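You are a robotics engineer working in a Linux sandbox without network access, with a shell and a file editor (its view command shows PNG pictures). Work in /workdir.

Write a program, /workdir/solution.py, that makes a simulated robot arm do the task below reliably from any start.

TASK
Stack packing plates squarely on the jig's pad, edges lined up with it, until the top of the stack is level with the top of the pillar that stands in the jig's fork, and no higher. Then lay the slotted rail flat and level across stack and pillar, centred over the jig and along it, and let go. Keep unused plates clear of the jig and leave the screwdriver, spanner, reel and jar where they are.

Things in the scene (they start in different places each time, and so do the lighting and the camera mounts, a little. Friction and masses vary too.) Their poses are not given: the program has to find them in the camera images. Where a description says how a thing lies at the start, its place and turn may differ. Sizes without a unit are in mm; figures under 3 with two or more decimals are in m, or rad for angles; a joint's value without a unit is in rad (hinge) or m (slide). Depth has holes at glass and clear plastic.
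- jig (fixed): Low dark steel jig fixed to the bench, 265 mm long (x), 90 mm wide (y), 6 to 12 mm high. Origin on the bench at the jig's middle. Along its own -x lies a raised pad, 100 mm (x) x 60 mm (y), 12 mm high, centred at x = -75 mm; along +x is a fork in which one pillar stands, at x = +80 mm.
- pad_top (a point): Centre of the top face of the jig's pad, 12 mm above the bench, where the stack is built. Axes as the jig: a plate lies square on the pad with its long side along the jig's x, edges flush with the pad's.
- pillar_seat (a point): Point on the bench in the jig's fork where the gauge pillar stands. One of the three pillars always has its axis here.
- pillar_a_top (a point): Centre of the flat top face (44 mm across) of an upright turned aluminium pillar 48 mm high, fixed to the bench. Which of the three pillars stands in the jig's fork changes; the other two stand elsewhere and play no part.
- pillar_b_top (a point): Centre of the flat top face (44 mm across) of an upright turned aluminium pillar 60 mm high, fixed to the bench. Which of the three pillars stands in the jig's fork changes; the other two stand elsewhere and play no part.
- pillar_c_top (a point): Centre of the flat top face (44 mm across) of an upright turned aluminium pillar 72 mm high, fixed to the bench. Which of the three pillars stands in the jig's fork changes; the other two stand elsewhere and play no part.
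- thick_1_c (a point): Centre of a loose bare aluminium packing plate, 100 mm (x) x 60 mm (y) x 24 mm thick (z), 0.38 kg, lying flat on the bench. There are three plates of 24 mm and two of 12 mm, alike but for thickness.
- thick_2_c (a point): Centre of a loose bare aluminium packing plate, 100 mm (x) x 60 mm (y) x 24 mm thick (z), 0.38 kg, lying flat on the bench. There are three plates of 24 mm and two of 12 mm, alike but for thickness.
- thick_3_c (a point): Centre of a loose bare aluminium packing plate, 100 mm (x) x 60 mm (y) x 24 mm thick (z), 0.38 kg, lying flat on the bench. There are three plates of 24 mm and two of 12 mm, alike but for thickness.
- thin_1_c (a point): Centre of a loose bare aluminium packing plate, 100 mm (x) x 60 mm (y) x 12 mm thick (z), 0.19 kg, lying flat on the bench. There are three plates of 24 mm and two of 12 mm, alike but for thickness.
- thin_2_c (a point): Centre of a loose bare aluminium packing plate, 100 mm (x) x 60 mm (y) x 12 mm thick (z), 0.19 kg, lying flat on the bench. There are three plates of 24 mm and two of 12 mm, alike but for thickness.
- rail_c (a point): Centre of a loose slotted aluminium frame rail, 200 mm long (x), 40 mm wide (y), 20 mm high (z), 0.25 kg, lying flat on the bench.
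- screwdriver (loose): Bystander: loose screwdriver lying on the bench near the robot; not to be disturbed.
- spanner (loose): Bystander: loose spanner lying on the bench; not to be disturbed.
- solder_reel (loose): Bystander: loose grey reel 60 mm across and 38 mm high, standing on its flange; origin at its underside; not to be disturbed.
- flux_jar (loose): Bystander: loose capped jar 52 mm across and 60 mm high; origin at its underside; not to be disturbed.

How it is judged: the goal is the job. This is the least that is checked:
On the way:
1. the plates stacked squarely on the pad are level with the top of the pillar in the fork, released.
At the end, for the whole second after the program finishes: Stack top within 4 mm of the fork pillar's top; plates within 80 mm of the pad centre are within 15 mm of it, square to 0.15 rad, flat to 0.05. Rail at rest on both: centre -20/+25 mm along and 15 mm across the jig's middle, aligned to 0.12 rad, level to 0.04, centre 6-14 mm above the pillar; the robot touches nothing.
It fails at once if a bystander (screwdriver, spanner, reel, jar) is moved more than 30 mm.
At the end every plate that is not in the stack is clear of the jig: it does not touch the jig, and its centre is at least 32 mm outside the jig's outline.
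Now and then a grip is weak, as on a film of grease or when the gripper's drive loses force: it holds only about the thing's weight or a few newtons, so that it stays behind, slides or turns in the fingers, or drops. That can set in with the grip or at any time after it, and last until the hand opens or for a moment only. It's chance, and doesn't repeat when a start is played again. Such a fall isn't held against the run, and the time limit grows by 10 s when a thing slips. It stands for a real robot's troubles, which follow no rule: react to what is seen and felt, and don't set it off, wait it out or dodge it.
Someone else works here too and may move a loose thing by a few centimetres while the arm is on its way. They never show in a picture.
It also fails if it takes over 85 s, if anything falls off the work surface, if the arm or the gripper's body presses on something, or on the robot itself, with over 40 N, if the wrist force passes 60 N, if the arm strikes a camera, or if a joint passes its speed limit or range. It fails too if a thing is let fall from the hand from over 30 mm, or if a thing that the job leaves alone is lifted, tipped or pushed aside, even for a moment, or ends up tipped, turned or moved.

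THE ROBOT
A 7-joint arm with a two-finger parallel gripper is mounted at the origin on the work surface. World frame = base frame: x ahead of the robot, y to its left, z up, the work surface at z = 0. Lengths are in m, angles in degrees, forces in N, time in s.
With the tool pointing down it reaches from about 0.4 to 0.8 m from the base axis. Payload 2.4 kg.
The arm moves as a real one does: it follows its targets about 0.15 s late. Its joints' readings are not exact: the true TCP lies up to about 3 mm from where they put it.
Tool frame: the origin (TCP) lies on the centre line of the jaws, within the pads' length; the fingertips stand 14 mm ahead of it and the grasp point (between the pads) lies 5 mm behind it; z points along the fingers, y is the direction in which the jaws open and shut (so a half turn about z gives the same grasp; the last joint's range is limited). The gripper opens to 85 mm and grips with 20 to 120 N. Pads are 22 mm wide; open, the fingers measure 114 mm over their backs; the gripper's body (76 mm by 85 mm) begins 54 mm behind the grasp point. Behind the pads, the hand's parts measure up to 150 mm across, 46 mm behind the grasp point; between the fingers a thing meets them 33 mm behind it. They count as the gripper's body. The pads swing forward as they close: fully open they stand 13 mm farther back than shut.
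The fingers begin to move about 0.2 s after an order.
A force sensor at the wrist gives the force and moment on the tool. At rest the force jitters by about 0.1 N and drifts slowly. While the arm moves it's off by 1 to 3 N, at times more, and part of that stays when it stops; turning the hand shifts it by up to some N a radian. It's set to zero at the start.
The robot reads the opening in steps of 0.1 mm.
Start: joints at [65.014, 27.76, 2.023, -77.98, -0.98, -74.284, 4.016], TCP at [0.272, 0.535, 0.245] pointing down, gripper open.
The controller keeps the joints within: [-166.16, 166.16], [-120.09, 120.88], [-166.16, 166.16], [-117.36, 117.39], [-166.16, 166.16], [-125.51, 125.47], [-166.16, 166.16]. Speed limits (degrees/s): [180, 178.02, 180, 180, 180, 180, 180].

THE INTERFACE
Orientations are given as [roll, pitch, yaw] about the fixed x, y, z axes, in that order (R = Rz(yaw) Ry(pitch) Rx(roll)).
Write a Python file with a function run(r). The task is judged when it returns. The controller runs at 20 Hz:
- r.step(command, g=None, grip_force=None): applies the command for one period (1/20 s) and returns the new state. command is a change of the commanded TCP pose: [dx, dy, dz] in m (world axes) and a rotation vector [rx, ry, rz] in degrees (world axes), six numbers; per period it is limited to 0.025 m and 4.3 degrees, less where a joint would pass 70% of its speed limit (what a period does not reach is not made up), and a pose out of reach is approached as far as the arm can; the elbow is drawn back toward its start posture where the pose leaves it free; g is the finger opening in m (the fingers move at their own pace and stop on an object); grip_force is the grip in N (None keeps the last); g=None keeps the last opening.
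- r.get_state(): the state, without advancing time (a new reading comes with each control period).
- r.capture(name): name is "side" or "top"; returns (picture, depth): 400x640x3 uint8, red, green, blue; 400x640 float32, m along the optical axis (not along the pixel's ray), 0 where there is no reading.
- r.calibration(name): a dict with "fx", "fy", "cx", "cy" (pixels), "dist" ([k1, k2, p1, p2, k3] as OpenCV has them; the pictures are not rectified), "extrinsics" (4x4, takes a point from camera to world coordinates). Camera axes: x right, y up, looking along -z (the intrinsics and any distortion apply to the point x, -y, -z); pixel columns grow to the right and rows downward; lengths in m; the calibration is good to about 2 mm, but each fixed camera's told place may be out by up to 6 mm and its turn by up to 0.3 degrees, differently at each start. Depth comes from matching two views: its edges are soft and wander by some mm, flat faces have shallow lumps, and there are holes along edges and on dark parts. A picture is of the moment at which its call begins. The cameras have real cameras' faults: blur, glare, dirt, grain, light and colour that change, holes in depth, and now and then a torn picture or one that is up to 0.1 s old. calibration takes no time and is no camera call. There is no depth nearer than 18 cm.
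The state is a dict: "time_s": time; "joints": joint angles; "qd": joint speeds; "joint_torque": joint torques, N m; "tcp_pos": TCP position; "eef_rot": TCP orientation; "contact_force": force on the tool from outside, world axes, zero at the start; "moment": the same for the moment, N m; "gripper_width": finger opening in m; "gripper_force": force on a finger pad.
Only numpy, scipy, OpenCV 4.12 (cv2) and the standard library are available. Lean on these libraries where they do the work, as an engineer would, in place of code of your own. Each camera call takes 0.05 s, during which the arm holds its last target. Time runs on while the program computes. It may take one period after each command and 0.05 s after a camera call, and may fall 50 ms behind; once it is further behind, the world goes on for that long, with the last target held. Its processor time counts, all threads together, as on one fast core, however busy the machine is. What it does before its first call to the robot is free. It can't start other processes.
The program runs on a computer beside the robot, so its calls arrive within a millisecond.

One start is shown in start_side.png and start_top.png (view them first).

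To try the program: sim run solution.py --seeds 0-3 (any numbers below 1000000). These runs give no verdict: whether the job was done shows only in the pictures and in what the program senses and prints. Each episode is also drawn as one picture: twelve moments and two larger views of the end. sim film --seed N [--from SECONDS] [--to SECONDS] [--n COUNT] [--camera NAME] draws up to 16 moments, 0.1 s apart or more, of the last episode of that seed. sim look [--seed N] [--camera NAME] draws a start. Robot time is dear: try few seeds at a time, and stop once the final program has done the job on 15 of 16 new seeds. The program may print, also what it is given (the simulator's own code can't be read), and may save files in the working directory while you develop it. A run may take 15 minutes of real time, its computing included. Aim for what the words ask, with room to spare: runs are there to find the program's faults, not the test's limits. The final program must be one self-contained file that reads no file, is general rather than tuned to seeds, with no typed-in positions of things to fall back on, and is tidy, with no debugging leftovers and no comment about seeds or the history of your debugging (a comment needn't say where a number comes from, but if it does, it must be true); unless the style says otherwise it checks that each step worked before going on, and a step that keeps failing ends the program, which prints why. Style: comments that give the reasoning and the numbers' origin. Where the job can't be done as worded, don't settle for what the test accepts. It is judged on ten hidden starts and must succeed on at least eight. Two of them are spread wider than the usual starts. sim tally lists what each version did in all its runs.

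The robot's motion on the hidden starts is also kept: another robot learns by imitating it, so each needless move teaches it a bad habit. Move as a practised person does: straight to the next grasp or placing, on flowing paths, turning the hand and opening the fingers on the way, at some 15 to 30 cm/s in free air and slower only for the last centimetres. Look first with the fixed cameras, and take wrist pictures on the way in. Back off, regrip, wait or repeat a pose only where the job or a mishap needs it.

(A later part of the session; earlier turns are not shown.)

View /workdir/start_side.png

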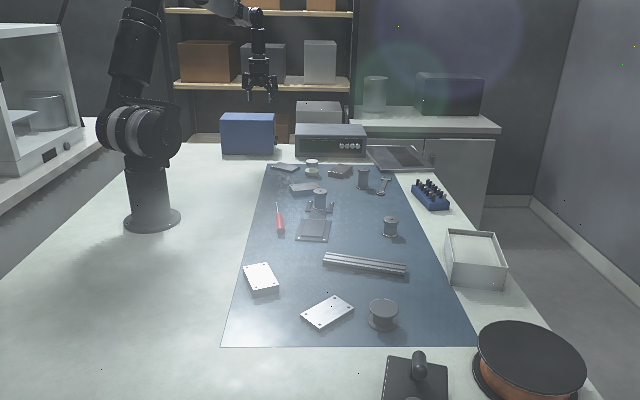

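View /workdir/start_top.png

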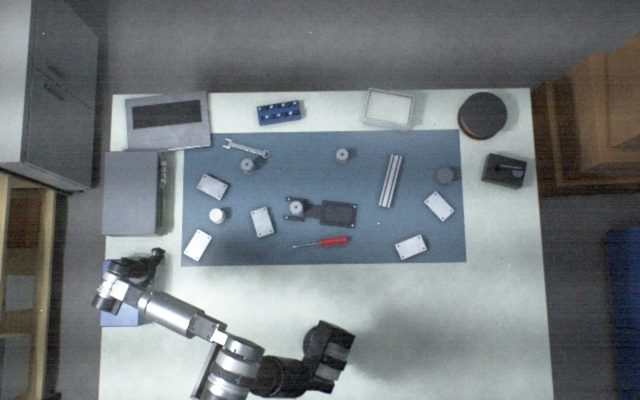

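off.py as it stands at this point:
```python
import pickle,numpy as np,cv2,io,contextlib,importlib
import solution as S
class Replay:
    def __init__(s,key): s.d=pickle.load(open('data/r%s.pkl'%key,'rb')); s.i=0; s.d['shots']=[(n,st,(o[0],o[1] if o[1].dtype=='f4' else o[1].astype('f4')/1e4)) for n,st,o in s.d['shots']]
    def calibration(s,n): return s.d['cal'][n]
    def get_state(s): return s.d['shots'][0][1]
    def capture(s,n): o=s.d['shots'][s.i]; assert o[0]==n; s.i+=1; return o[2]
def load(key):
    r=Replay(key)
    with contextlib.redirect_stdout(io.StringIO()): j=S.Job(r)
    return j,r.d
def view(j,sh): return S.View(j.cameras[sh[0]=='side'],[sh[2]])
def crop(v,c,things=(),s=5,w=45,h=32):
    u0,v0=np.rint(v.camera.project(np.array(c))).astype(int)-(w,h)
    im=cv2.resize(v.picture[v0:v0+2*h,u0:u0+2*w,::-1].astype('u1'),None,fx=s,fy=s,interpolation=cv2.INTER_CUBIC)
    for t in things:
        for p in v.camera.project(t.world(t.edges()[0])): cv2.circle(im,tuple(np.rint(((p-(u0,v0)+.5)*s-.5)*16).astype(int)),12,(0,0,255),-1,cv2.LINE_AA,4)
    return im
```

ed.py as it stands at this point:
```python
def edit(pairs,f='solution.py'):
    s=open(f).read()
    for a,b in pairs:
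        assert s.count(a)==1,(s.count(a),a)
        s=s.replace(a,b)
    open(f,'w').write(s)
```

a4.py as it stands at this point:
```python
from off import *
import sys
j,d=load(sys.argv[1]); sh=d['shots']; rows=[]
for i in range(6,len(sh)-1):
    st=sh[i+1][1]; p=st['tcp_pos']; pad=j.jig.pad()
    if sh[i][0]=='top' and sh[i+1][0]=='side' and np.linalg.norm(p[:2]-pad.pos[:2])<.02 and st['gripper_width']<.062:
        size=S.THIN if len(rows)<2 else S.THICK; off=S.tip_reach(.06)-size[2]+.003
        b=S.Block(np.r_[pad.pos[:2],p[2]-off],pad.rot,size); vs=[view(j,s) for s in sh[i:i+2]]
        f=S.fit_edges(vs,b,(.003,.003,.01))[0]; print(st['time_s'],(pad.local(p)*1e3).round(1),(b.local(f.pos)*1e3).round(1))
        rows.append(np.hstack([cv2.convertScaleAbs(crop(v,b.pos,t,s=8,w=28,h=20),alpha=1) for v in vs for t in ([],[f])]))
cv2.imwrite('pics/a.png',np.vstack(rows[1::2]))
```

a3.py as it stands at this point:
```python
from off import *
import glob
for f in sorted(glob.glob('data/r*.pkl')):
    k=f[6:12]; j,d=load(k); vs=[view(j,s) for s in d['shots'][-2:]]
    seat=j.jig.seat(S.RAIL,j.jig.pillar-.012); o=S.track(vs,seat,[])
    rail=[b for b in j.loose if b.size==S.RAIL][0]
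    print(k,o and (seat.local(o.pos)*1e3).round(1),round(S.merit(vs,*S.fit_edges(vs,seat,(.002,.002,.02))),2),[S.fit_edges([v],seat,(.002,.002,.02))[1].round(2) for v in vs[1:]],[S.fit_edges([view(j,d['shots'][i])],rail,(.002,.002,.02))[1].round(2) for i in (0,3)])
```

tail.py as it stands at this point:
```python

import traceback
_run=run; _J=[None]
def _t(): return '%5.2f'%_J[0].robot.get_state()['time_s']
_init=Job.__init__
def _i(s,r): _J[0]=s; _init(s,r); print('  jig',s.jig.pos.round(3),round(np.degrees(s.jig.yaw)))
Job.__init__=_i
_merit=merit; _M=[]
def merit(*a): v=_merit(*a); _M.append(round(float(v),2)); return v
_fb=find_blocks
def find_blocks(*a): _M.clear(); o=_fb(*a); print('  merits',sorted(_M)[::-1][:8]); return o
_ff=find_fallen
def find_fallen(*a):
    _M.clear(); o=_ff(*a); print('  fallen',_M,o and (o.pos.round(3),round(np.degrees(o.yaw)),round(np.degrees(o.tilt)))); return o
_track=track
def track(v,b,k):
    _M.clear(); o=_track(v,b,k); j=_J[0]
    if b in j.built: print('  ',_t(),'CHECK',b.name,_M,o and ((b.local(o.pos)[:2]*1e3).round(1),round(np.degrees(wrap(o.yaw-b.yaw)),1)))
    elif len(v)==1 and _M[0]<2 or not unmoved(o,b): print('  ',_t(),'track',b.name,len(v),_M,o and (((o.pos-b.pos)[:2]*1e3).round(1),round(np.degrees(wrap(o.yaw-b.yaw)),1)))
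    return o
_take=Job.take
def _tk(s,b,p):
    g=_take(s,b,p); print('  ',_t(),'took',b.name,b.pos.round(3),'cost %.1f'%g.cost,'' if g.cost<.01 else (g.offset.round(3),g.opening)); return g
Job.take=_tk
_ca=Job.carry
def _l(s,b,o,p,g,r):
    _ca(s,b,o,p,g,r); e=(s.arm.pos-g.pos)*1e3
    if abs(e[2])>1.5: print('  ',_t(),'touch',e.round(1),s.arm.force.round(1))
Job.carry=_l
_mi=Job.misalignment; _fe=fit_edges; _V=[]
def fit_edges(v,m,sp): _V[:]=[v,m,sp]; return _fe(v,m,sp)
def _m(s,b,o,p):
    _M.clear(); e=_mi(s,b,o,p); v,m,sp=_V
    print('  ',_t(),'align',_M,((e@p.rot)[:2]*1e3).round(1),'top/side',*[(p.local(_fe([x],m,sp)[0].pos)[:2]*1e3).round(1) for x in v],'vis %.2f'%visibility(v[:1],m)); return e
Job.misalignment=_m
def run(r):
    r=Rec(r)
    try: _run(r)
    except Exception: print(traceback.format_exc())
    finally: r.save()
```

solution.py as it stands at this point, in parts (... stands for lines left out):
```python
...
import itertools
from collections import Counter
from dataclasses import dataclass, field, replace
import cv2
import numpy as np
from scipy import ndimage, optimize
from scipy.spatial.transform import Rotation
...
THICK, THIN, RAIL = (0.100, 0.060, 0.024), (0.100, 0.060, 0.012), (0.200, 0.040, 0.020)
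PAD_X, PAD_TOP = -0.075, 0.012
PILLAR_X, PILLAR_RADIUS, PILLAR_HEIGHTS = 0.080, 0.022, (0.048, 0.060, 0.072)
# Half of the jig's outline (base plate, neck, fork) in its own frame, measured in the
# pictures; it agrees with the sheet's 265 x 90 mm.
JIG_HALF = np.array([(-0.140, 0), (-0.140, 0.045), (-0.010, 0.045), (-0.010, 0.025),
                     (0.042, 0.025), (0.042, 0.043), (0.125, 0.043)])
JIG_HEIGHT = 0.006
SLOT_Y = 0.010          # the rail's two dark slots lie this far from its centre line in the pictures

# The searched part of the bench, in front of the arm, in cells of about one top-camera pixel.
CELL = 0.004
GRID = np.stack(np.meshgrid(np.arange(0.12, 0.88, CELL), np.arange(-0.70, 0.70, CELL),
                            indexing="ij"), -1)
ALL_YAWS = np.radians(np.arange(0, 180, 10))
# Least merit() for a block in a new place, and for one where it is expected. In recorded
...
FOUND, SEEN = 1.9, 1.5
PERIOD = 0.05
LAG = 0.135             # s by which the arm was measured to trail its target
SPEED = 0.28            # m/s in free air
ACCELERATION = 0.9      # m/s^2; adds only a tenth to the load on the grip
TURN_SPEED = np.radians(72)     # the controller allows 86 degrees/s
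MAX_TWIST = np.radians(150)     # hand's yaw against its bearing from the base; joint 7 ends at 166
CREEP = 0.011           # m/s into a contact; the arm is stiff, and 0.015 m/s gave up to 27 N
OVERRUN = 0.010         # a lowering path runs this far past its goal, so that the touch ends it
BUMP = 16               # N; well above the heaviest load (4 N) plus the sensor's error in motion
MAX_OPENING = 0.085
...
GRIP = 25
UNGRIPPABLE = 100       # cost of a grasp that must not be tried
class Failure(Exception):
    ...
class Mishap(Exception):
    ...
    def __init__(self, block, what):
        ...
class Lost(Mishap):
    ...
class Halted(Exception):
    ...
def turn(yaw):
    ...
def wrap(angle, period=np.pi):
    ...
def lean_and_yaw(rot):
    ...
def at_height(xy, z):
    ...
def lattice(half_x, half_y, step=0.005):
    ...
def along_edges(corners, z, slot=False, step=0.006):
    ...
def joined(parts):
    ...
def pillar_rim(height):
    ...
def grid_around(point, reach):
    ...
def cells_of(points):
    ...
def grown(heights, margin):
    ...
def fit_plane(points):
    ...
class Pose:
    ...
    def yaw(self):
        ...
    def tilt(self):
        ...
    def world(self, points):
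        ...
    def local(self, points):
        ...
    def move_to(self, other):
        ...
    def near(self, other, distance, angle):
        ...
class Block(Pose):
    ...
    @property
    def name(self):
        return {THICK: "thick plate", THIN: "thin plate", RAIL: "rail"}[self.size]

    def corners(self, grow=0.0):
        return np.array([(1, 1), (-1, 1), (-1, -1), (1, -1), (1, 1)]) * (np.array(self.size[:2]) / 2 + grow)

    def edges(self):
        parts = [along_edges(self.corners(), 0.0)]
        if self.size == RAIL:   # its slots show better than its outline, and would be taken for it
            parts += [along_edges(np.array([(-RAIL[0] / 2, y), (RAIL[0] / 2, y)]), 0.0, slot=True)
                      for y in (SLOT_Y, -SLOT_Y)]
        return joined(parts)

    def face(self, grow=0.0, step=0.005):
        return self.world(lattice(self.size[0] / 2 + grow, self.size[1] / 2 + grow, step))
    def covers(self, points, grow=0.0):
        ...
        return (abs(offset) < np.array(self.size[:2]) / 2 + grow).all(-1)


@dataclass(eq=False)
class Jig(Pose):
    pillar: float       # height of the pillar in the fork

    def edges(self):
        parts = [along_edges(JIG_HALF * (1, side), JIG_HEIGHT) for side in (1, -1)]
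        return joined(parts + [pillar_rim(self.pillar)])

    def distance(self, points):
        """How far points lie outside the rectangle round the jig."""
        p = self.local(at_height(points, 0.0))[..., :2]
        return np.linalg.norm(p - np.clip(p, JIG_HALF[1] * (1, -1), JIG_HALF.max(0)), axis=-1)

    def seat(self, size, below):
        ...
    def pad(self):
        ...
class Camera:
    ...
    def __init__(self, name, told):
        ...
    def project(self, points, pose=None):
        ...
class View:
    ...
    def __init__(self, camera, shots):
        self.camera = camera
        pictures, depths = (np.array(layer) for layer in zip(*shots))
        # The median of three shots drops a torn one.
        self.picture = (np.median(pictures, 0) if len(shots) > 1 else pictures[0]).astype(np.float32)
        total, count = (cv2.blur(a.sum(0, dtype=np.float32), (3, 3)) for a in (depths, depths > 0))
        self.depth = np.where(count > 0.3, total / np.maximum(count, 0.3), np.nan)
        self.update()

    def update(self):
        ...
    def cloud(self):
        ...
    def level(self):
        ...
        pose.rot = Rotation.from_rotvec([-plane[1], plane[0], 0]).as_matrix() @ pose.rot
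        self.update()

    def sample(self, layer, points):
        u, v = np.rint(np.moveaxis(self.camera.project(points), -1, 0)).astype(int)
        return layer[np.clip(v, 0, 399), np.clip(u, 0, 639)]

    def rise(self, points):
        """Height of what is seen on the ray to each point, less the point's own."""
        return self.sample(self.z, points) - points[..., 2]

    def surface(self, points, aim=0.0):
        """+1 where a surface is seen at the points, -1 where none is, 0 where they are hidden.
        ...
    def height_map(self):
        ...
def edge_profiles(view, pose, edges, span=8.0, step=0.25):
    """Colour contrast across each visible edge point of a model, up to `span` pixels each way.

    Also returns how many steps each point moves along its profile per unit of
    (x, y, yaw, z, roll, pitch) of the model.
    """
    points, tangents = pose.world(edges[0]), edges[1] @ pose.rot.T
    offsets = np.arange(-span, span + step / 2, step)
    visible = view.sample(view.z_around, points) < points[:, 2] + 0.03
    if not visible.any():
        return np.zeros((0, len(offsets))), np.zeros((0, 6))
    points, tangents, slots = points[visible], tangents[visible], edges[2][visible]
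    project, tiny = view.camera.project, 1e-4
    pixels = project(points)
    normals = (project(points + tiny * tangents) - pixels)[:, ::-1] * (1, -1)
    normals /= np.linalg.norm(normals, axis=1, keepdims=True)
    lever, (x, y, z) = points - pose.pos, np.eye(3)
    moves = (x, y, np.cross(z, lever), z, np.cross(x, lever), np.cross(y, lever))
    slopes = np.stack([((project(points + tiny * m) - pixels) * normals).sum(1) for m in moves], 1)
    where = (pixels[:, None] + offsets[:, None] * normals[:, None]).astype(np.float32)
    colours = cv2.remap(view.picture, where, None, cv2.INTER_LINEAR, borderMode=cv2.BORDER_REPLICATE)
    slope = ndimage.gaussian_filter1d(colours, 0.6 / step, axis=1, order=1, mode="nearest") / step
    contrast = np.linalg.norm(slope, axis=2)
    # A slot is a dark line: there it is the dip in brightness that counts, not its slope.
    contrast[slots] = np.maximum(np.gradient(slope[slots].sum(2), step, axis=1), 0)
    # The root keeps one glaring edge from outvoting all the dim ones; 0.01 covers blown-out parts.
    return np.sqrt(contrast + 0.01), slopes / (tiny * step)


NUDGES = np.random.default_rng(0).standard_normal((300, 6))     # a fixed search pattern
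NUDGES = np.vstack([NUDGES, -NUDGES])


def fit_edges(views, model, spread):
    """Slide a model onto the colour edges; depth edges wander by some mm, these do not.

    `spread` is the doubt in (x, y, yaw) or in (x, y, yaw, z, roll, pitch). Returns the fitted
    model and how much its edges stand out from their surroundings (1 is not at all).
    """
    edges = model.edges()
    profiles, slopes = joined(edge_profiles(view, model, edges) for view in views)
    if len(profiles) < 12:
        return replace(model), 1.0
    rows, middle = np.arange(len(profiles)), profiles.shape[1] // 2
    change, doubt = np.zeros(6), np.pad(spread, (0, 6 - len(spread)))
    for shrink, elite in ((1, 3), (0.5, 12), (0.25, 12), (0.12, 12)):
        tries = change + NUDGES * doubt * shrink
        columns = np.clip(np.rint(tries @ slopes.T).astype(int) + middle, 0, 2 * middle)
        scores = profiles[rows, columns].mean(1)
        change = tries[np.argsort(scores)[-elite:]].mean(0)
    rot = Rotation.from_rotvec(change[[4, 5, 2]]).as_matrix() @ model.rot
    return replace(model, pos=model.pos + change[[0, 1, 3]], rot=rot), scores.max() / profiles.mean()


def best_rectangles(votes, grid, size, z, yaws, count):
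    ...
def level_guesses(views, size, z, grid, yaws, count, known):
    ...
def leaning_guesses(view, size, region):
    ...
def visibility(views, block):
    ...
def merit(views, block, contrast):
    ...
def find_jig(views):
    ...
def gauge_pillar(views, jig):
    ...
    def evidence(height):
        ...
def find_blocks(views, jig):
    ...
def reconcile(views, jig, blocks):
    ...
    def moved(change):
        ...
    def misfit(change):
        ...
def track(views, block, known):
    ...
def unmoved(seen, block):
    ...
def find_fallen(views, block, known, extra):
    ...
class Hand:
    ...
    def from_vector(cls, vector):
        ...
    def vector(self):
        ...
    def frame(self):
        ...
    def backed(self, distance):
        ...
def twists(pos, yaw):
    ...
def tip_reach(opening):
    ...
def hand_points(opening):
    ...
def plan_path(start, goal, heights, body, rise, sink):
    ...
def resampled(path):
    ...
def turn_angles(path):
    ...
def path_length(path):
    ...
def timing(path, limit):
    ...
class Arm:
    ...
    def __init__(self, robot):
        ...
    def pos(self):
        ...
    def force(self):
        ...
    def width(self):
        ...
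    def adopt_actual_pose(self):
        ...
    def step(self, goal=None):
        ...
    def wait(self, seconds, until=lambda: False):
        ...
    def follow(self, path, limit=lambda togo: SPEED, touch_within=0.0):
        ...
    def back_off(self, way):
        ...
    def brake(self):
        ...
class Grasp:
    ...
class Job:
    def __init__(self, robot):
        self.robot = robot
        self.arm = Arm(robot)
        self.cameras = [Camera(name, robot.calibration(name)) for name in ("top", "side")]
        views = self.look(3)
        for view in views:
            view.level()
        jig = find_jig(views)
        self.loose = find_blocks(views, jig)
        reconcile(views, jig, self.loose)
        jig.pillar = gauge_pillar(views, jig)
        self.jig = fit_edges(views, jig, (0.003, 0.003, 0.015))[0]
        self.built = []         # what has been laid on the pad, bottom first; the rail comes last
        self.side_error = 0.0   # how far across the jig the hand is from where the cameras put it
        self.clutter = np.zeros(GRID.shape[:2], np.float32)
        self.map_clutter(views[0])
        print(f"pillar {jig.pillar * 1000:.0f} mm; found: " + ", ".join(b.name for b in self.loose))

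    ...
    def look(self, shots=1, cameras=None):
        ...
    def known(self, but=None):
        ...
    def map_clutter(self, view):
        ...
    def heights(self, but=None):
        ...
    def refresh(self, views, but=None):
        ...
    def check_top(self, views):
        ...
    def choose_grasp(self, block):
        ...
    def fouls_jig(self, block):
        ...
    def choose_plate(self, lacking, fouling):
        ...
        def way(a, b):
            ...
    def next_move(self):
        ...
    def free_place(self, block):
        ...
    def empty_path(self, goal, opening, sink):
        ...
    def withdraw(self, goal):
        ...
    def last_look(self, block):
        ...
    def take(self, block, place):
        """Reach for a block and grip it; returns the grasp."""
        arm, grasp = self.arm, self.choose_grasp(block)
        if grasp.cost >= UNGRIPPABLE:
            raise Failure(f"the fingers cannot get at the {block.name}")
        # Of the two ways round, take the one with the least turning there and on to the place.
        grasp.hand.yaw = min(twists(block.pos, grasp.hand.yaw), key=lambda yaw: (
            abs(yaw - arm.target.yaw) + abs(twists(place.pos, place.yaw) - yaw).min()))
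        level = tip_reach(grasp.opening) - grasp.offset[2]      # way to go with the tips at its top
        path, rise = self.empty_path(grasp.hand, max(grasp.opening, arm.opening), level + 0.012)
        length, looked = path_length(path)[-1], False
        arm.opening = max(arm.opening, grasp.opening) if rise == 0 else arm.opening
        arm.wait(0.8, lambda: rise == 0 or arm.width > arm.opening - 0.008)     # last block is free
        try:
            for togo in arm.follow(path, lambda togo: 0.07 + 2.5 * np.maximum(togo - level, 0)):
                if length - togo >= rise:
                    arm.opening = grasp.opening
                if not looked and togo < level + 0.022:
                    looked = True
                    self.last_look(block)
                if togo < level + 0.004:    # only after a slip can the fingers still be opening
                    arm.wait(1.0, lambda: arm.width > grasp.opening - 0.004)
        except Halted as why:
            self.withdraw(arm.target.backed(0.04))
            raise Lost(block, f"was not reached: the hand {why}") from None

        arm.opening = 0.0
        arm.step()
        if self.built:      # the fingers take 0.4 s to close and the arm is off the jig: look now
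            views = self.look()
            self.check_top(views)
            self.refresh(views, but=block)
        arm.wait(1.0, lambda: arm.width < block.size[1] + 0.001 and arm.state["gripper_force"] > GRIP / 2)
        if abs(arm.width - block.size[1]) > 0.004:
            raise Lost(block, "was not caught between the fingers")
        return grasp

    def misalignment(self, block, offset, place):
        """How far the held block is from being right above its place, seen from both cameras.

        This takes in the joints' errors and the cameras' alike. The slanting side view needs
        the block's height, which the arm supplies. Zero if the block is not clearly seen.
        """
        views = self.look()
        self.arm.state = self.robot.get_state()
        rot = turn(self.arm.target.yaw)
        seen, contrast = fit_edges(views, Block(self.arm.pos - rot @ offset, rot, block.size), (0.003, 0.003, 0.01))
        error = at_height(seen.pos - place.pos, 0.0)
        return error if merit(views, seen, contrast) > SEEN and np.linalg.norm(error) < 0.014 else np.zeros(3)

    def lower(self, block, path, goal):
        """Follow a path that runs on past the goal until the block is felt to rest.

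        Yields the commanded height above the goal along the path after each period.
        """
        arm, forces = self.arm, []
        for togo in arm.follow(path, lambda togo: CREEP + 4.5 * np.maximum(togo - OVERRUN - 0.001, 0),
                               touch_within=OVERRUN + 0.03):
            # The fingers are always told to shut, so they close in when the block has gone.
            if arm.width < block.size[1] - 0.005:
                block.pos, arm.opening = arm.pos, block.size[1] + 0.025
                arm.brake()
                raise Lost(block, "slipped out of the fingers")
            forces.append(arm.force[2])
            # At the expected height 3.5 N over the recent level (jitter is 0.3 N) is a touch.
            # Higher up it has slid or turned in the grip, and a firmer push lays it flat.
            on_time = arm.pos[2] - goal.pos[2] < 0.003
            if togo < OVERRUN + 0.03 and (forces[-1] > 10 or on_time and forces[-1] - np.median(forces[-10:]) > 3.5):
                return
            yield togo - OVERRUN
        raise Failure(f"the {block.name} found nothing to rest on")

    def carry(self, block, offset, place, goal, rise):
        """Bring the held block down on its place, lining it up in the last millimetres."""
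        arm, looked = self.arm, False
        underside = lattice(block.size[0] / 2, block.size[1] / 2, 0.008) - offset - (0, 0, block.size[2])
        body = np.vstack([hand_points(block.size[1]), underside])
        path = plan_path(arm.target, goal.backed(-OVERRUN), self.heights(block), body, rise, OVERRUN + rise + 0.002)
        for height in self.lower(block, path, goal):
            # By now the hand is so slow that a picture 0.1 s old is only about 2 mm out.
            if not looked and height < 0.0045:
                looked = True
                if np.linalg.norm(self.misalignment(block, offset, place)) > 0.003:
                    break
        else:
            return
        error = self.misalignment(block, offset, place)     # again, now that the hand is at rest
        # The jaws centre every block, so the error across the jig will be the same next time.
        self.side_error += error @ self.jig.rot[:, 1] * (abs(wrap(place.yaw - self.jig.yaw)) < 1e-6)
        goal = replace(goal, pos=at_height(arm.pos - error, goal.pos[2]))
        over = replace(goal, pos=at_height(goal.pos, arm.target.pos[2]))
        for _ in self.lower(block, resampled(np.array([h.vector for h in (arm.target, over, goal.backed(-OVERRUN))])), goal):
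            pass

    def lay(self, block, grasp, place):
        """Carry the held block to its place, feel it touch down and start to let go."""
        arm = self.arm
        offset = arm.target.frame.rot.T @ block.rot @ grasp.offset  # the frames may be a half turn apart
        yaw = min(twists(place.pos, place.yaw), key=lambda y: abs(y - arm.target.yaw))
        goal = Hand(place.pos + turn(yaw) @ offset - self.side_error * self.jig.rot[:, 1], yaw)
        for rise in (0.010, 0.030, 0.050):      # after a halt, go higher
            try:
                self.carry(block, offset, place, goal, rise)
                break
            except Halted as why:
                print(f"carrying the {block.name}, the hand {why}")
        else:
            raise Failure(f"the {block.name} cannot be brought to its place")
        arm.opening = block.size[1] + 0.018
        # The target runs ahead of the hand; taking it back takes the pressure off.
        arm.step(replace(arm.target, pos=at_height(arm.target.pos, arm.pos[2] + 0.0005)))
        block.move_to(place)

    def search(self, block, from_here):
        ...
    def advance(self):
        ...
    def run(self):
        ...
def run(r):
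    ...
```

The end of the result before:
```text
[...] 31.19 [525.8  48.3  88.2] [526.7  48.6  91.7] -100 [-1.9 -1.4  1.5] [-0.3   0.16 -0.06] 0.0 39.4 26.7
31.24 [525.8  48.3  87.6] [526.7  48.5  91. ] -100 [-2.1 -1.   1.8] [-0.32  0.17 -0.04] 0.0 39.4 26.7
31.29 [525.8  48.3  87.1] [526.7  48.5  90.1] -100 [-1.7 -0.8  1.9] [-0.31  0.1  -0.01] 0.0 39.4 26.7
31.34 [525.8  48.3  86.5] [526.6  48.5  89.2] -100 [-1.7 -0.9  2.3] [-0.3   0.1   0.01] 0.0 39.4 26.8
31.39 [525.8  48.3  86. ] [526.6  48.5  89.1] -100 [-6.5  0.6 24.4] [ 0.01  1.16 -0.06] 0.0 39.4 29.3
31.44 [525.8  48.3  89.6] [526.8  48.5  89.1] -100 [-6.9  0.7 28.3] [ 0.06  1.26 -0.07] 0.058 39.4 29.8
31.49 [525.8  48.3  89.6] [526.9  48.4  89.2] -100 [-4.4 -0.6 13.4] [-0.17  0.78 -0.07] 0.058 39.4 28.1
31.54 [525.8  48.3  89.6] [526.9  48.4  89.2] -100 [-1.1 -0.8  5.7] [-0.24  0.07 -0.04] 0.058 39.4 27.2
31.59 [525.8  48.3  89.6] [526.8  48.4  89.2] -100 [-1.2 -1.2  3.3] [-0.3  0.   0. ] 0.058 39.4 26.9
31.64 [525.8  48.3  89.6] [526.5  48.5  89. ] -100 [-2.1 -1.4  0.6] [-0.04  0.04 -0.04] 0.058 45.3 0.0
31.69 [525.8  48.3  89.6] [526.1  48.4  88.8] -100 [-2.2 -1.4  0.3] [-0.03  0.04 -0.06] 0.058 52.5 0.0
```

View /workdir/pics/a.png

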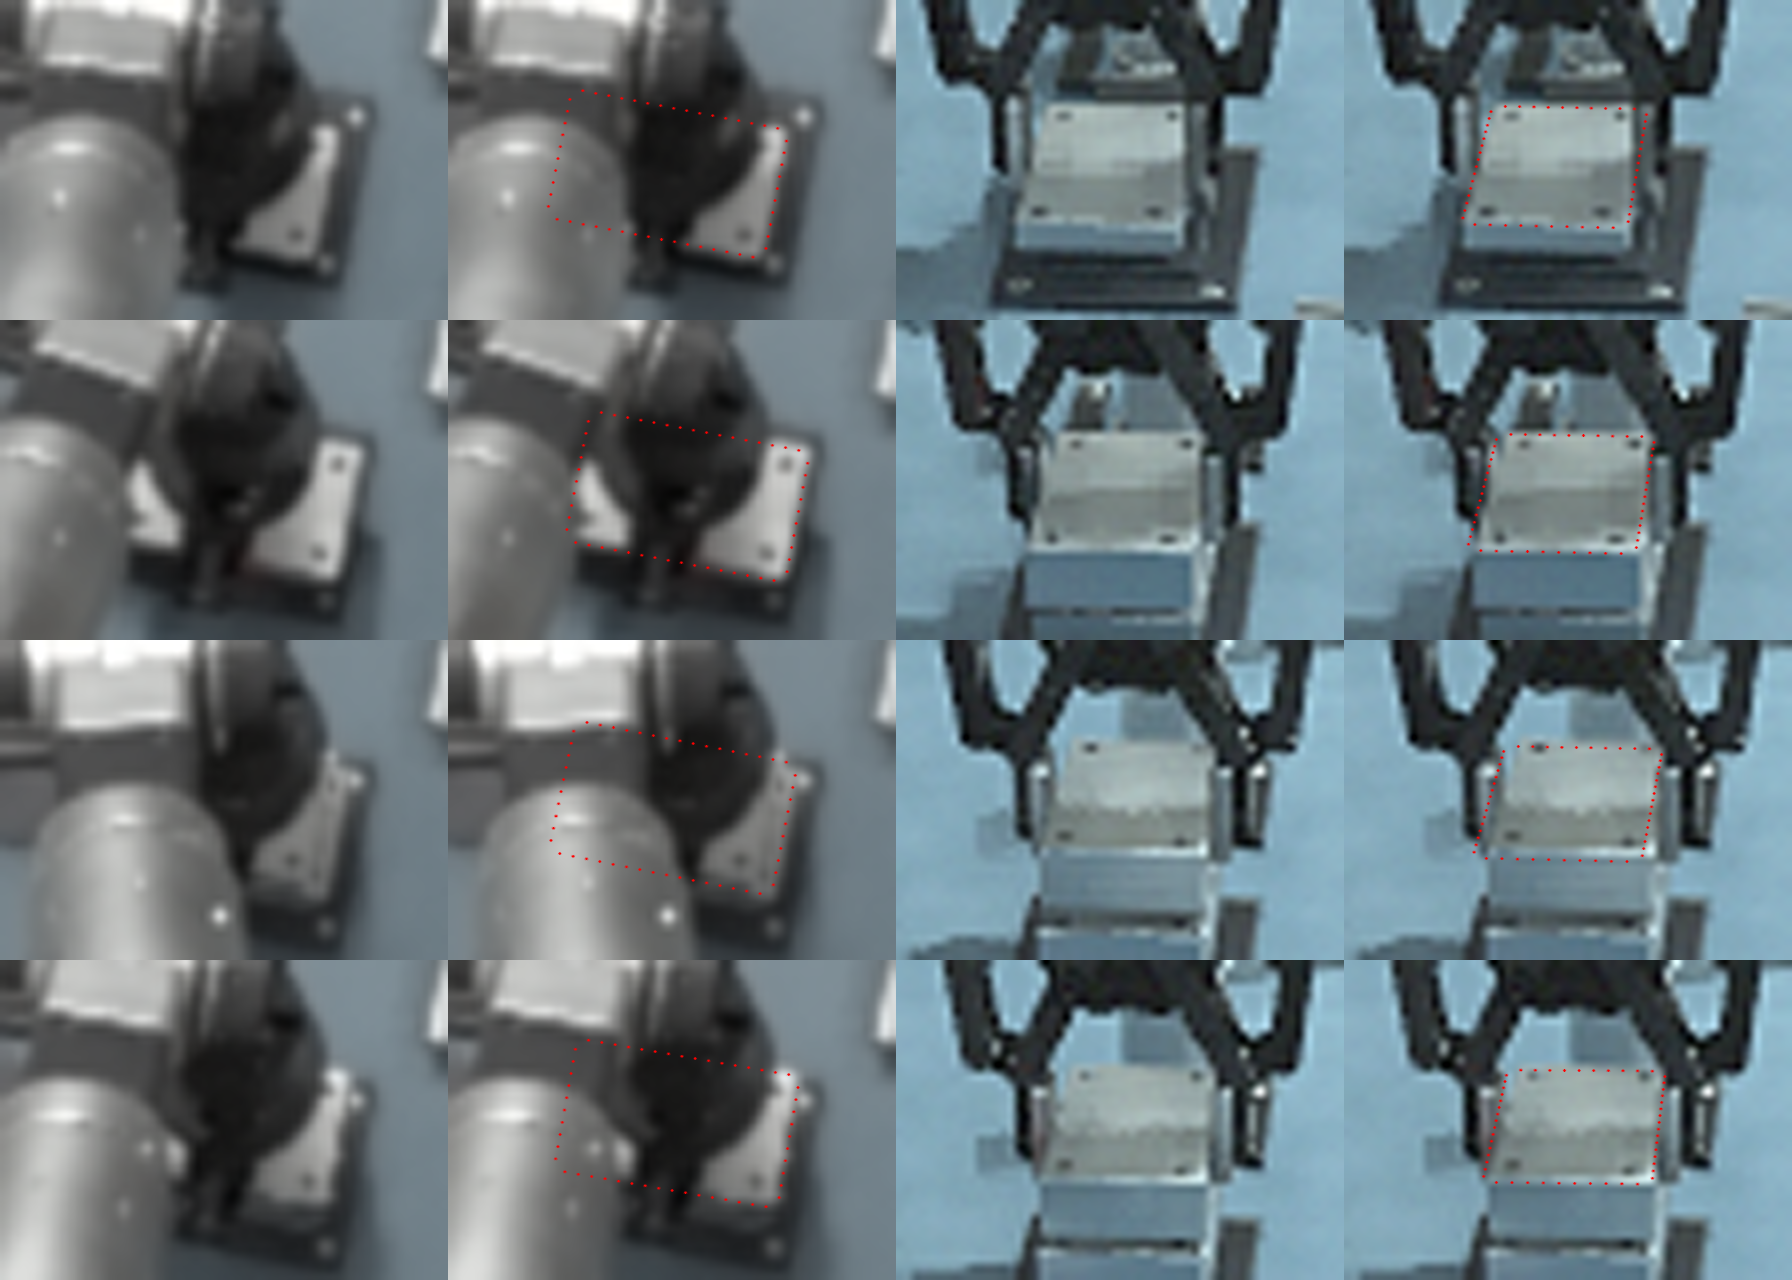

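```bash
cd /workdir; cat > a5.py <<'E'
from off import *
acc=[]
g=S.at_height(np.stack(np.meshgrid(np.arange(.025,.0501,.001),np.arange(.005,.0301,.001)),-1),0)
for k in('236342','209175','231175','209588'):
    j,d=load(k); v=view(j,d['shots'][0])
    for b in j.loose:
        if b.size!=S.RAIL:
            for sx in(1,-1):
                for sy in(1,-1):
                    I=cv2.remap(v.picture.mean(2),v.camera.project(b.world(g*(sx,sy,1))).astype('f4'),None,2); acc.append(I/I[0,0])
m=np.mean(acc,0)[:21,:21]; print(g[np.unravel_index(m.argmin(),m.shape)]); print(m[12:20,12:20].round(2))
E
python3 a5.py
cat > e2.py <<'E'
from ed import edit
edit([
('''SLOT_Y = 0.010          # the rail's two dark slots lie this far from its centre line in the pictures
''','''# Dark marks on the top faces, also measured in the pictures: the rail's two slots lie this far
# from its centre line, and each plate has four holes.
SLOT_Y = 0.010
HOLES = np.array([(x, y, 0) for x in (-0.040, 0.040) for y in (-0.020, 0.020)])
'''),
('''        self.depth = np.where(''','''        self.dips = cv2.Laplacian(cv2.GaussianBlur(self.picture[..., 1], (5, 5), 0.7), -1)    # dark spots
        self.depth = np.where('''),
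('''    def rise(self, points):''','''    def in_sight(self, points):
        """Which points have nothing in front of them, or within two pixels of that."""
        return self.sample(self.z_around, points) < points[:, 2] + 0.03

    def rise(self, points):'''),
('''view.sample(view.z_around, points) < points[:, 2] + 0.03
    if not''','''view.in_sight(points)
    if not'''),
('''NUDGES = np.random''','''def hole_scores(view, plate, changes):
    """How dark the spots are on which a plate's holes would fall, for each change of its pose."""
    holes = plate.world(HOLES)
    holes = holes[view.in_sight(holes)]
    if not len(holes):
        return 0.0
    holes = holes + changes[:, None, [0, 1, 3]] + np.cross(changes[:, None, [4, 5, 2]], holes - plate.pos)
    dips = cv2.remap(view.dips, view.camera.project(holes).astype(np.float32), None, cv2.INTER_CUBIC)
    return np.sqrt(np.maximum(dips, 0)).sum(1)


NUDGES = np.random'''),
('''        scores = profiles[rows, columns].mean(1)
        change =''','''        on_edge = scores = profiles[rows, columns].mean(1)
        if getattr(model, "size", None) in (THICK, THIN):
            # The holes settle it where a flank or a finger rivals the true edge. Each counts
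            # as much as six edge points, so that all four weigh half as much as the outline.
            scores = on_edge + 6 * sum(hole_scores(view, model, tries) for view in views) / len(rows)
        change ='''),
('''rot=rot), scores.max() / profiles.mean()''','''rot=rot), on_edge[scores.argmax()] / profiles.mean()'''),
])
E
python3 e2.py;  python3 a4.py 196018
```

View /workdir/pics/a.png

```text
[0.041 0.021 0.   ]
[[0.95 0.93 0.91 0.89 0.89 0.89 0.91 0.93]
 [0.93 0.9  0.86 0.84 0.83 0.84 0.87 0.9 ]
 [0.91 0.86 0.82 0.79 0.78 0.79 0.82 0.86]
 [0.89 0.84 0.79 0.76 0.74 0.76 0.79 0.84]
 [0.88 0.83 0.78 0.74 0.73 0.74 0.78 0.83]
 [0.89 0.84 0.79 0.76 0.74 0.76 0.79 0.84]
 [0.91 0.86 0.82 0.79 0.78 0.79 0.83 0.87]
 [0.93 0.89 0.86 0.84 0.83 0.84 0.87 0.9 ]]
7.4083 [-1.8 -0.1 20.4] [-2.   6.4  0. ]
7.5083 [-1.8  0.1 17.6] [-2.3  6.9  0. ]
12.6833 [-2.2 -6.3 32.7] [-9.7  0.8  0. ]
12.7833 [-2.3 -5.9 29.7] [-10.6   1.    0. ]
18.8417 [ -2.6 -10.6  56. ] [ 4.6 -2.3  0. ]
18.9417 [-2.7 -9.9 53.1] [ 4.4 -2.3  0. ]
25.7417 [ -2.4 -11.1  55.2] [-3.  -3.8  0. ]
25.8417 [ -2.4 -10.3  52.5] [-2.8 -2.5  0. ]
```

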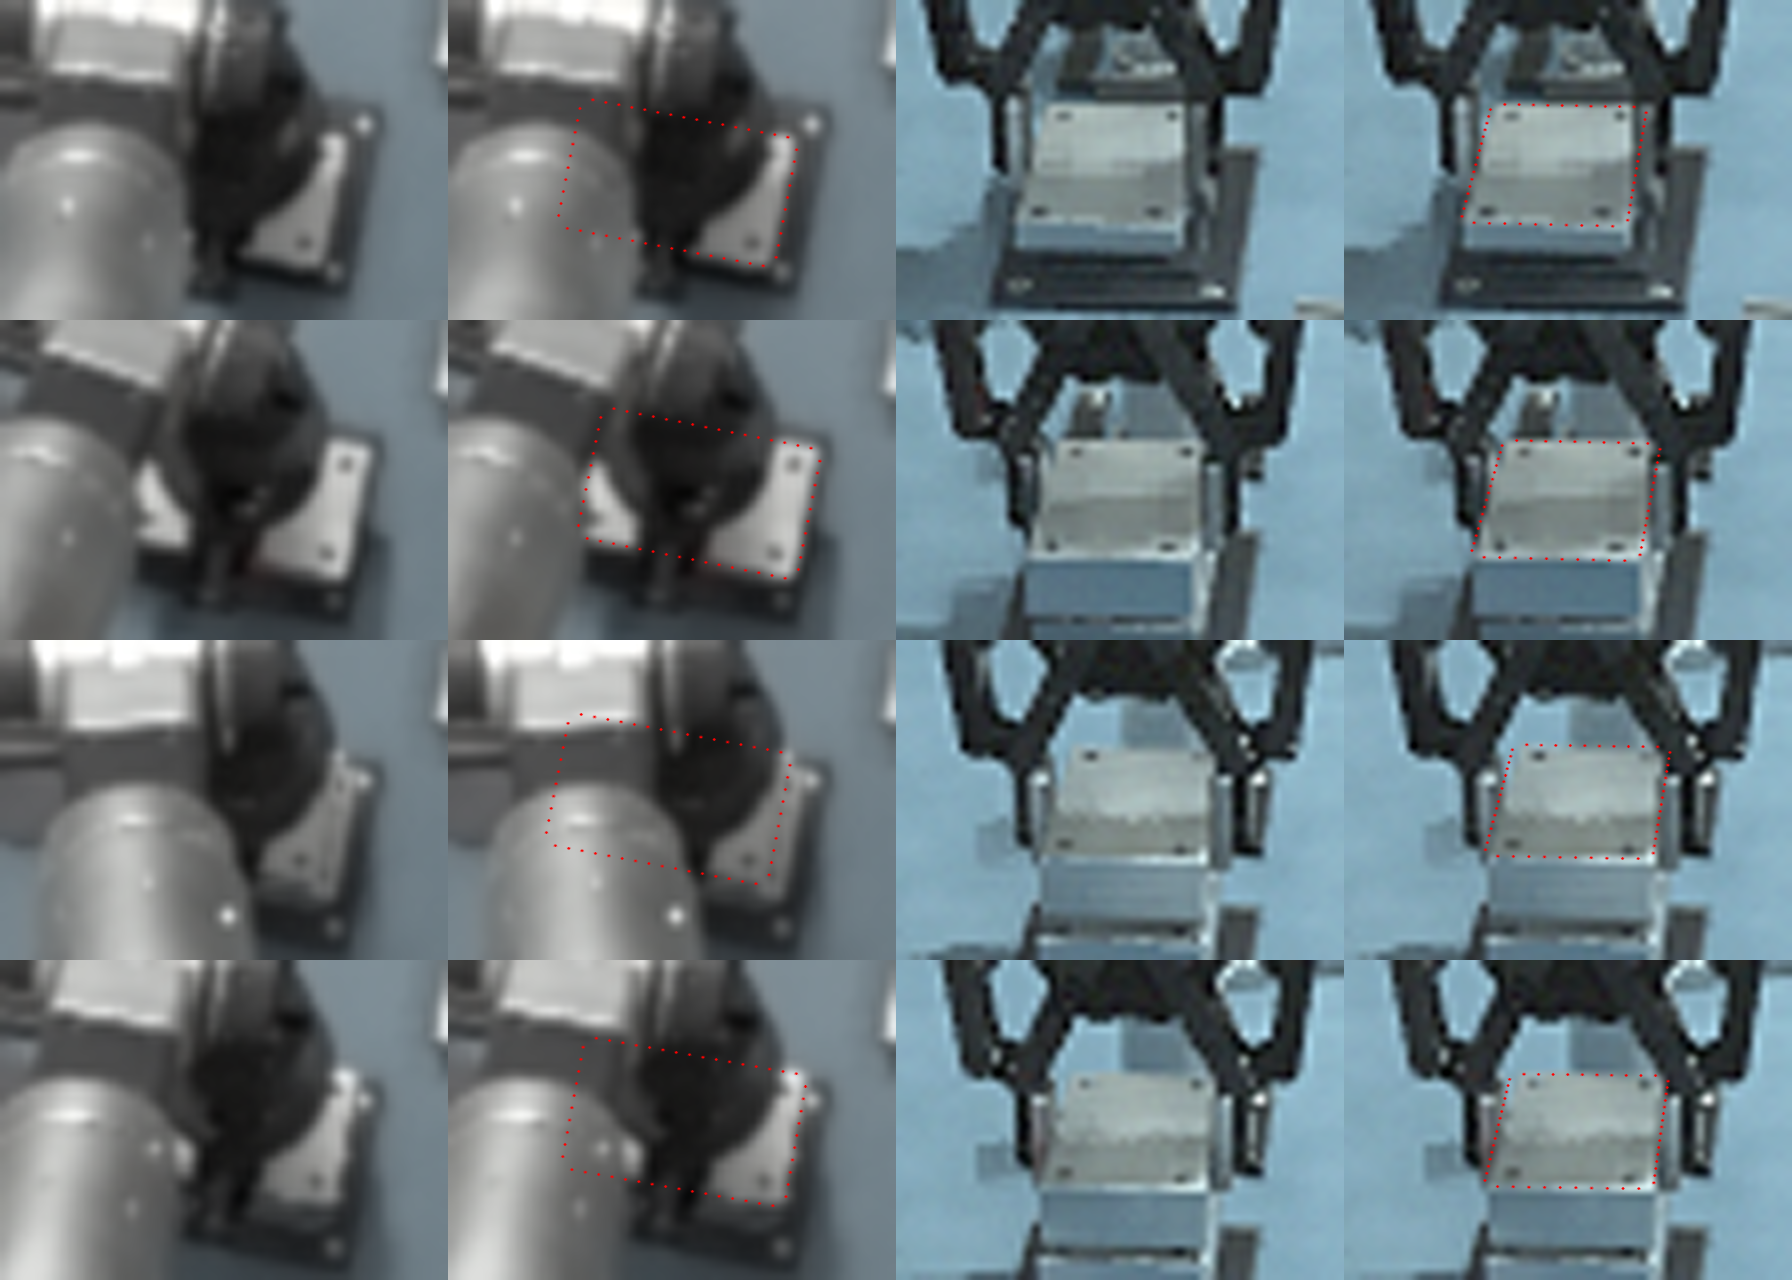

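```bash
cd /workdir; sed -i 's/for x in (-0.040, 0.040) for y in (-0.020, 0.020)/for x in (-0.041, 0.041) for y in (-0.021, 0.021)/' solution.py; python3 a4.py 196018; cat > a6.py <<'E'
from off import *
import glob,cal1
def m(v,cal):
    c=v.camera; T=np.eye(4);T[:3,:3]=c.pose.rot*(1,-1,-1);T[:3,3]=c.pose.pos
    e=cal1.mat(v.picture,{**cal[c.name],'extrinsics':T})[::2]-(290,790,-520,520); return np.array([e[:2].mean(),e[2:].mean()]).round(1)
for f in sorted(glob.glob('data/r*.pkl')):
    k=f[6:12]; r=Replay(k); cams=[S.Camera(n,r.calibration(n)) for n in('top','side')]
    vs=[S.View(c,[r.capture(c.name) for _ in range(3)]) for c in cams]
    for v in vs: v.level()
    a=[m(v,r.d['cal']) for v in vs]; jig=S.find_jig(vs); bl=S.find_blocks(vs,jig); S.reconcile(vs,jig,bl)
    bl.sort(key=lambda b:b.pos[1])
    print(k,*a,'->',*[m(v,r.d['cal']) for v in vs],' side-top:',*[((S.fit_edges(vs[1:],b,(.002,.003,.02))[0].pos-b.pos)[:2]*1e3).round(1) for b in bl], 'jig',((S.fit_edges(vs[1:],jig,(.002,.003,.01))[0].pos-S.fit_edges(vs[:1],jig,(.002,.003,.01))[0].pos)[:2]*1e3).round(1))
E
python3 a6.py
```

```text
7.4083 [-1.8  0.1 20.4] [-2.   5.8  0. ]
7.5083 [-1.8  0.3 17.6] [-2.4  7.3  0. ]
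12.6833 [-2.2 -6.1 32.7] [-9.5  0.5  0. ]
12.7833 [-2.3 -5.7 29.7] [-10.8   1.    0. ]
18.8417 [ -2.6 -10.4  56. ] [ 4.6 -2.2  0. ]
18.9417 [-2.7 -9.8 53.1] [ 4.4 -2.3  0. ]
25.7417 [ -2.4 -10.9  55.2] [-3.  -3.8  0. ]
25.8417 [ -2.4 -10.2  52.5] [-1.6 -2.5  0. ]
196018 [-8.7 -0.6] [-6.3 -0.8] -> [-7.6 -1.7] [-7.5 -2.4]  side-top: [-0.2  0.1] [-0.1  0.4] [ 0.8 -0.4] [-1.   3.2] [0.4 0.6] [-0.5 -1.4] jig [ 0.1 -7.7]
199222 [-2.6  2.4] [ 3.5 -1.3] -> [1.  0.6] [-0.2  0.6]  side-top: [0.4 0.7] [ 0.2 -0.3] [-0.2 -1.2] [ 0.6 -0.3] [-0.5  1.6] [0.6 0.7] jig [-1.5  2. ]
200278 [-1.1 -1.8] [-3.2 -3.8] -> [-1.6 -3.4] [-2.8 -3.1]  side-top: [0.  0.3] [0.4 0.1] [-0.5  0.3] [0.3 0.9] [-0.5  0.7] [-1.5 -1. ] jig [-2.9 -6. ]
209175 [-0.4 -1.5] [-3.6 -4.2] -> [-1.7 -0.5] [-1.9 -1.4]  side-top: [-0.3 -0.3] [0.7 0.2] [-0.1  0.4] [0.1 0.7] [-0.1 -0.2] [-0.1 -1.2] jig [0.7 1.9]
209588 [4.5 0.2] [-5.3 -3.8] -> [-0.2  0.1] [-0.3  1.1]  side-top: [-0.4 -0.2] [0.1 1.1] [ 0.1 -1.9] [0.1 0.8] [-0.  -1.5] [0.1 0.8] jig [2.8 2.8]
210651 [0.5 1. ] [-0.   1.6] -> [0.3 3.5] [0.5 1.1]  side-top: [ 0.1 -0.2] [0.2 0.3] [-0.2 -0.4] [-0.5 -0.9] [-0.1  0.8] [-0.1 -1.7] jig [-0.7  4.4]
216728 [ 4.2 -0.7] [ 1.1 -6.5] -> [ 2.8 -0.5] [ 2.7 -2.1]  side-top: [0.2 0.3] [0.  0.2] [-0.1 -0.3] [0.2 0. ] [-0.5 -0.7] [-0. -2.] jig [ 2.7 -0.1]
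223681 [ 0.2 -0.2] [2.  3.3] -> [0.9 2.5] [1.5 2. ]  side-top: [0.2 0.3] [0.3 0.2] [ 0.2 -0.3] [ 0.1 -1.5] [-0.2  0.7] [ 0.4 -1.6] jig [ 0.1 -0.1]
231175 [-2.2 -4.1] [ 0.8 -6.4] -> [-0.6 -4.5] [-0.6 -3.7]  side-top: [0.  0.4] [-0.6 -1.8] [0.  0.5] [ 0.  -0.2] [ 0.4 -1.3] [-0.8  0.9] jig [-0.4 -6.5]
236342 [-5.7  1.3] [-0.2 -1.9] -> [-2.7  0.4] [-3.1  1.4]  side-top: [-0.2  0.3] [0.8 0.1] [-0.2 -0.8] [-1.6 -3.5] [0.5 0.1] [0.2 1.4] jig [-2.7 -7.2]
```

```bash
cd /workdir; cat > e3.py <<'E'
from ed import edit
edit([
('''    def edges(self):
        parts = [along_edges(self.corners(), 0.0)]''','''    def spots(self):
        return HOLES[:0] if self.size == RAIL else HOLES

    def edges(self, eye=None):
        parts = [along_edges(self.corners(), 0.0)]'''),
('''    def edges(self):
        parts = [along_edges(JIG_HALF * (1, side), JIG_HEIGHT) for side in (1, -1)]
        return joined(parts + [pillar_rim(self.pillar)])
''','''    def spots(self):
        """The hole in the pillar's top. It is the only one, so it counts three times."""
        return np.tile((PILLAR_X, 0, self.pillar), (3, 1))

    def edges(self, eye):
        """The jig is dark all over, so its outline runs along the foot of the sides facing `eye`."""
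        points, tangents, slots = along_edges(np.vstack([JIG_HALF[::-1] * (1, -1), JIG_HALF[1:]]), JIG_HEIGHT)
        outward = np.cross((0, 0, 1), tangents)
        points[((self.local(eye) - points) * outward).sum(1) > 0, 2] = 0
        return joined([(points, tangents, slots), pillar_rim(self.pillar)])
'''),
('''def hole_scores(view, plate, changes):
    """How dark the spots are on which a plate's holes would fall, for each change of its pose."""
    holes = plate.world(HOLES)''','''def hole_scores(view, model, changes):
    """How dark the spots are on which a model's holes would fall, for each change of its pose."""
    holes = model.world(model.spots())'''),
("holes - plate.pos)","holes - model.pos)"),
('''    edges = model.edges()
    profiles, slopes = joined(edge_profiles(view, model, edges) for view in views)''',
'''    profiles, slopes = joined(edge_profiles(v, model, model.edges(v.camera.pose.pos)) for v in views)'''),
('''        on_edge = scores = profiles[rows, columns].mean(1)
        if getattr(model, "size", None) in (THICK, THIN):
            # The holes settle it where a flank or a finger rivals the true edge. Each counts
            # as much as six edge points, so that all four weigh half as much as the outline.
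            scores = on_edge + 6 * sum(hole_scores(view, model, tries) for view in views) / len(rows)
''','''        on_edge = profiles[rows, columns].mean(1)
        # The holes settle it where a flank or a finger rivals the true edge. Each counts as
        # much as six edge points, so that a plate's four weigh half as much as its outline.
        scores = on_edge + 6 * sum(hole_scores(view, model, tries) for view in views) / len(rows)
'''),
('''        self.side_error = 0.0   # how far across the jig the hand is from where the cameras put it
''','''        # How far the hand ends up from where it is sent, as the cameras see it, and the variance
        # of that: about 3 mm for the reconciled cameras and the joints together.
        self.hand_error, self.hand_doubt = np.zeros(3), np.diag([0.003 ** 2, 0.003 ** 2, 0])
'''),
('''        # Of the two ways round,''','''        grasp.hand.pos = grasp.hand.pos - self.hand_error
        # Of the two ways round,'''),
("- self.side_error * self.jig.rot[:, 1], yaw)","- self.hand_error, yaw)"),
("self.carry(block, offset, place, goal, rise)","self.carry(block, grasp, offset, place, goal, rise)"),
('''the block's height, which the arm supplies. Zero if the block is not clearly seen.''','''the block's height, which the arm supplies. None if the block is not clearly seen.'''),
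("< 0.014 else np.zeros(3)","< 0.015 else None"),
("rot, block.size), (0.003, 0.003, 0.01))","rot, block.size), (0.004, 0.004, 0.01))"),
("Block(self.arm.pos - rot @ offset,","Block(self.arm.pos + self.hand_error - rot @ offset,"),
('''    def lower(self''','''    def learn(self, grasp, error):
        """Kalman update of the hand's error from a held block's misalignment.

        The jaws centre a block, so across them the misalignment is the hand's error, good to
        about 1 mm. Along the block it is that error here less what it was at the grasp, and
        less certain (3 mm), as the side camera looks that way and the block may have slid.
        """
        along, across, _ = self.arm.target.frame.rot.T
        model = np.array([across, along - grasp.hand.frame.rot[:, 0]])
        gain = self.hand_doubt @ model.T @ np.linalg.inv(model @ self.hand_doubt @ model.T + np.diag([0.001, 0.003]) ** 2)
        self.hand_error = self.hand_error + gain @ (across @ error, along @ error)
        self.hand_doubt = self.hand_doubt - gain @ model @ self.hand_doubt

    def lower(self'''),
("def carry(self, block, offset, place, goal, rise)","def carry(self, block, grasp, offset, place, goal, rise)"),
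])
s=open('solution.py').read()
a=s.index("        for height in self.lower(block, path, goal):"); b=s.index("    def lay(")
s=s[:a]+'''        for height in self.lower(block, path, goal):
            # By now the hand is so slow that a picture 0.1 s old is only about 2 mm out.
            if not looked and height < 0.0045:
                looked, error = True, self.misalignment(block, offset, place)
                if error is not None and np.linalg.norm(error) > 0.003:
                    error = self.misalignment(block, offset, place)     # again, with the hand at rest
                if error is not None:
                    self.learn(grasp, error)
                    if np.linalg.norm(error) > 0.0025:
                        break
        else:
            return
        goal = replace(goal, pos=at_height(arm.pos - error, goal.pos[2]))
        over = replace(goal, pos=at_height(goal.pos, arm.target.pos[2]))
        path = resampled(np.array([hand.vector for hand in (arm.target, over, goal.backed(-OVERRUN))]))
        for _ in self.lower(block, path, goal):
            pass

'''+s[b:]
open('solution.py','w').write(s)
t=open('tail.py').read()
t=t.replace("def _l(s,b,o,p,g,r):\n    _ca(s,b,o,p,g,r)","def _l(s,b,gr,o,p,g,r):\n    _ca(s,b,gr,o,p,g,r)")
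t=t.replace("((e@p.rot)[:2]*1e3).round(1),'top/side',*[(p.local(_fe([x],m,sp)[0].pos)[:2]*1e3).round(1) for x in v],'vis %.2f'%visibility(v[:1],m))","e is not None and ((e@p.rot)[:2]*1e3).round(1),'he',(s.hand_error[:2]*1e3).round(1))")
open('tail.py','w').write(t)
E
python3 e3.py; python3 a6.py | sed 's/side-top.*jig/jig/'
cat > a7.py <<'E'
# last-look sensitivity: pretend the block was believed 15-30 mm from where it is
from off import *
import glob,dataclasses
rng=np.random.default_rng(1); tot=np.zeros(4,int)
for f in sorted(glob.glob('data/r*.pkl')):
    j,d=load(f[6:12]); sh=d['shots']
    for i in range(6,len(sh)):
        n,st,_=sh[i]
        if n=='side' and sh[i-1][0]=='side' and st['gripper_width']>.062:
            b=min(j.loose,key=lambda b:np.linalg.norm(b.pos[:2]-st['tcp_pos'][:2]))
            if np.linalg.norm(b.pos[:2]-st['tcp_pos'][:2])>.015: continue
            v=[view(j,sh[i])]; o=S.track(v,b,j.known(b)); miss=0; errs=[]
            for a in np.arange(12)*np.pi/6:
                c=dataclasses.replace(b,pos=b.pos+rng.uniform(.014,.03)*np.array([np.cos(a),np.sin(a),0]))
                p=S.track(v,c,j.known(b)); miss+=S.unmoved(p,c); errs.append(np.linalg.norm(p.pos-b.pos)*1e3 if p else -1)
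            tot+=(1,not S.unmoved(o,b),12,miss)
            if miss or not S.unmoved(o,b) or min(errs)<0 or max(errs)>5: print(f,b.name,b.pos.round(2),'ok' if S.unmoved(o,b) else 'ALARM',miss,np.round(errs))
print(tot)
E
python3 a7.py
```

```text
196018 [-8.7 -0.6] [-6.3 -0.8] -> [-7.6 -1.7] [-7.5 -2.4]  jig [0.7 6.4]
199222 [-2.6  2.4] [ 3.5 -1.3] -> [1.  0.6] [-0.2  0.6]  jig [-1.5  1.8]
200278 [-1.1 -1.8] [-3.2 -3.8] -> [-1.6 -3.4] [-2.8 -3.1]  jig [-1.4  4.1]
209175 [-0.4 -1.5] [-3.6 -4.2] -> [-1.7 -0.5] [-1.9 -1.4]  jig [1.8 8.4]
209588 [4.5 0.2] [-5.3 -3.8] -> [-0.2  0.1] [-0.3  1.1]  jig [1.2 6.9]
210651 [0.5 1. ] [-0.   1.6] -> [0.3 3.5] [0.5 1.1]  jig [ 0.6 10.8]
216728 [ 4.2 -0.7] [ 1.1 -6.5] -> [ 2.8 -0.5] [ 2.7 -2.1]  jig [0.2 1.7]
223681 [ 0.2 -0.2] [2.  3.3] -> [0.9 2.5] [1.5 2. ]  jig [0.4 0.7]
231175 [-2.2 -4.1] [ 0.8 -6.4] -> [-0.6 -4.5] [-0.6 -3.7]  jig [-1.   3.2]
236342 [-5.7  1.3] [-0.2 -1.9] -> [-2.7  0.4] [-3.1  1.4]  jig [-2.9  1.5]
data/r196018.pkl thin plate [0.33 0.3  0.01] ALARM 2 [11. -1. 12. 12. 11. 13. 12. 14. 30. 12. 12. 12.]
data/r196018.pkl thick plate [0.46 0.3  0.02] ok 1 [-1. -1. -1. -1.  8. -1. -1. -1. 19. -1. -1. -1.]
data/r199222.pkl thick plate [0.34 0.37 0.02] ok 1 [ 3.  3.  4.  3.  3.  3.  3. 16. 21. 21.  3.  3.]
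data/r199222.pkl thick plate [0.34 0.37 0.02] ok 0 [ 1.  2.  2.  1.  1.  2.  1. 10.  3.  1.  3.  3.]
data/r199222.pkl thick plate [0.34 0.37 0.02] ok 2 [ 3. -1.  5.  5.  3.  5. -1. -1. 27. -1. 14.  5.]
data/r200278.pkl thin plate [0.4  0.39 0.01] ALARM 1 [-1. -1. -1. -1. -1. -1. -1. -1. -1.  9. 22. -1.]
data/r210651.pkl thin plate [0.36 0.23 0.01] ok 3 [-1. 11. 11.  8. -1. -1. -1. 13. 10.  8. 19. 19.]
data/r216728.pkl thick plate [0.45 0.4  0.02] ok 2 [ 2.  2.  1.  1.  1.  1.  2.  1.  2. 17. 17.  2.]
data/r223681.pkl thin plate [0.37 0.34 0.01] ok 2 [ 1.  1.  1.  1.  2.  1.  1.  1.  8. 29. 12.  1.]
data/r231175.pkl rail [ 0.67 -0.23  0.02] ok 1 [ 2.  2.  2.  2.  3.  2.  2.  2. 17.  2.  2.  2.]
data/r236342.pkl rail [ 0.54 -0.36  0.02] ok 0 [5. 1. 2. 1. 2. 1. 1. 1. 3. 2. 2. 5.]
[ 14   2 168  15]
```

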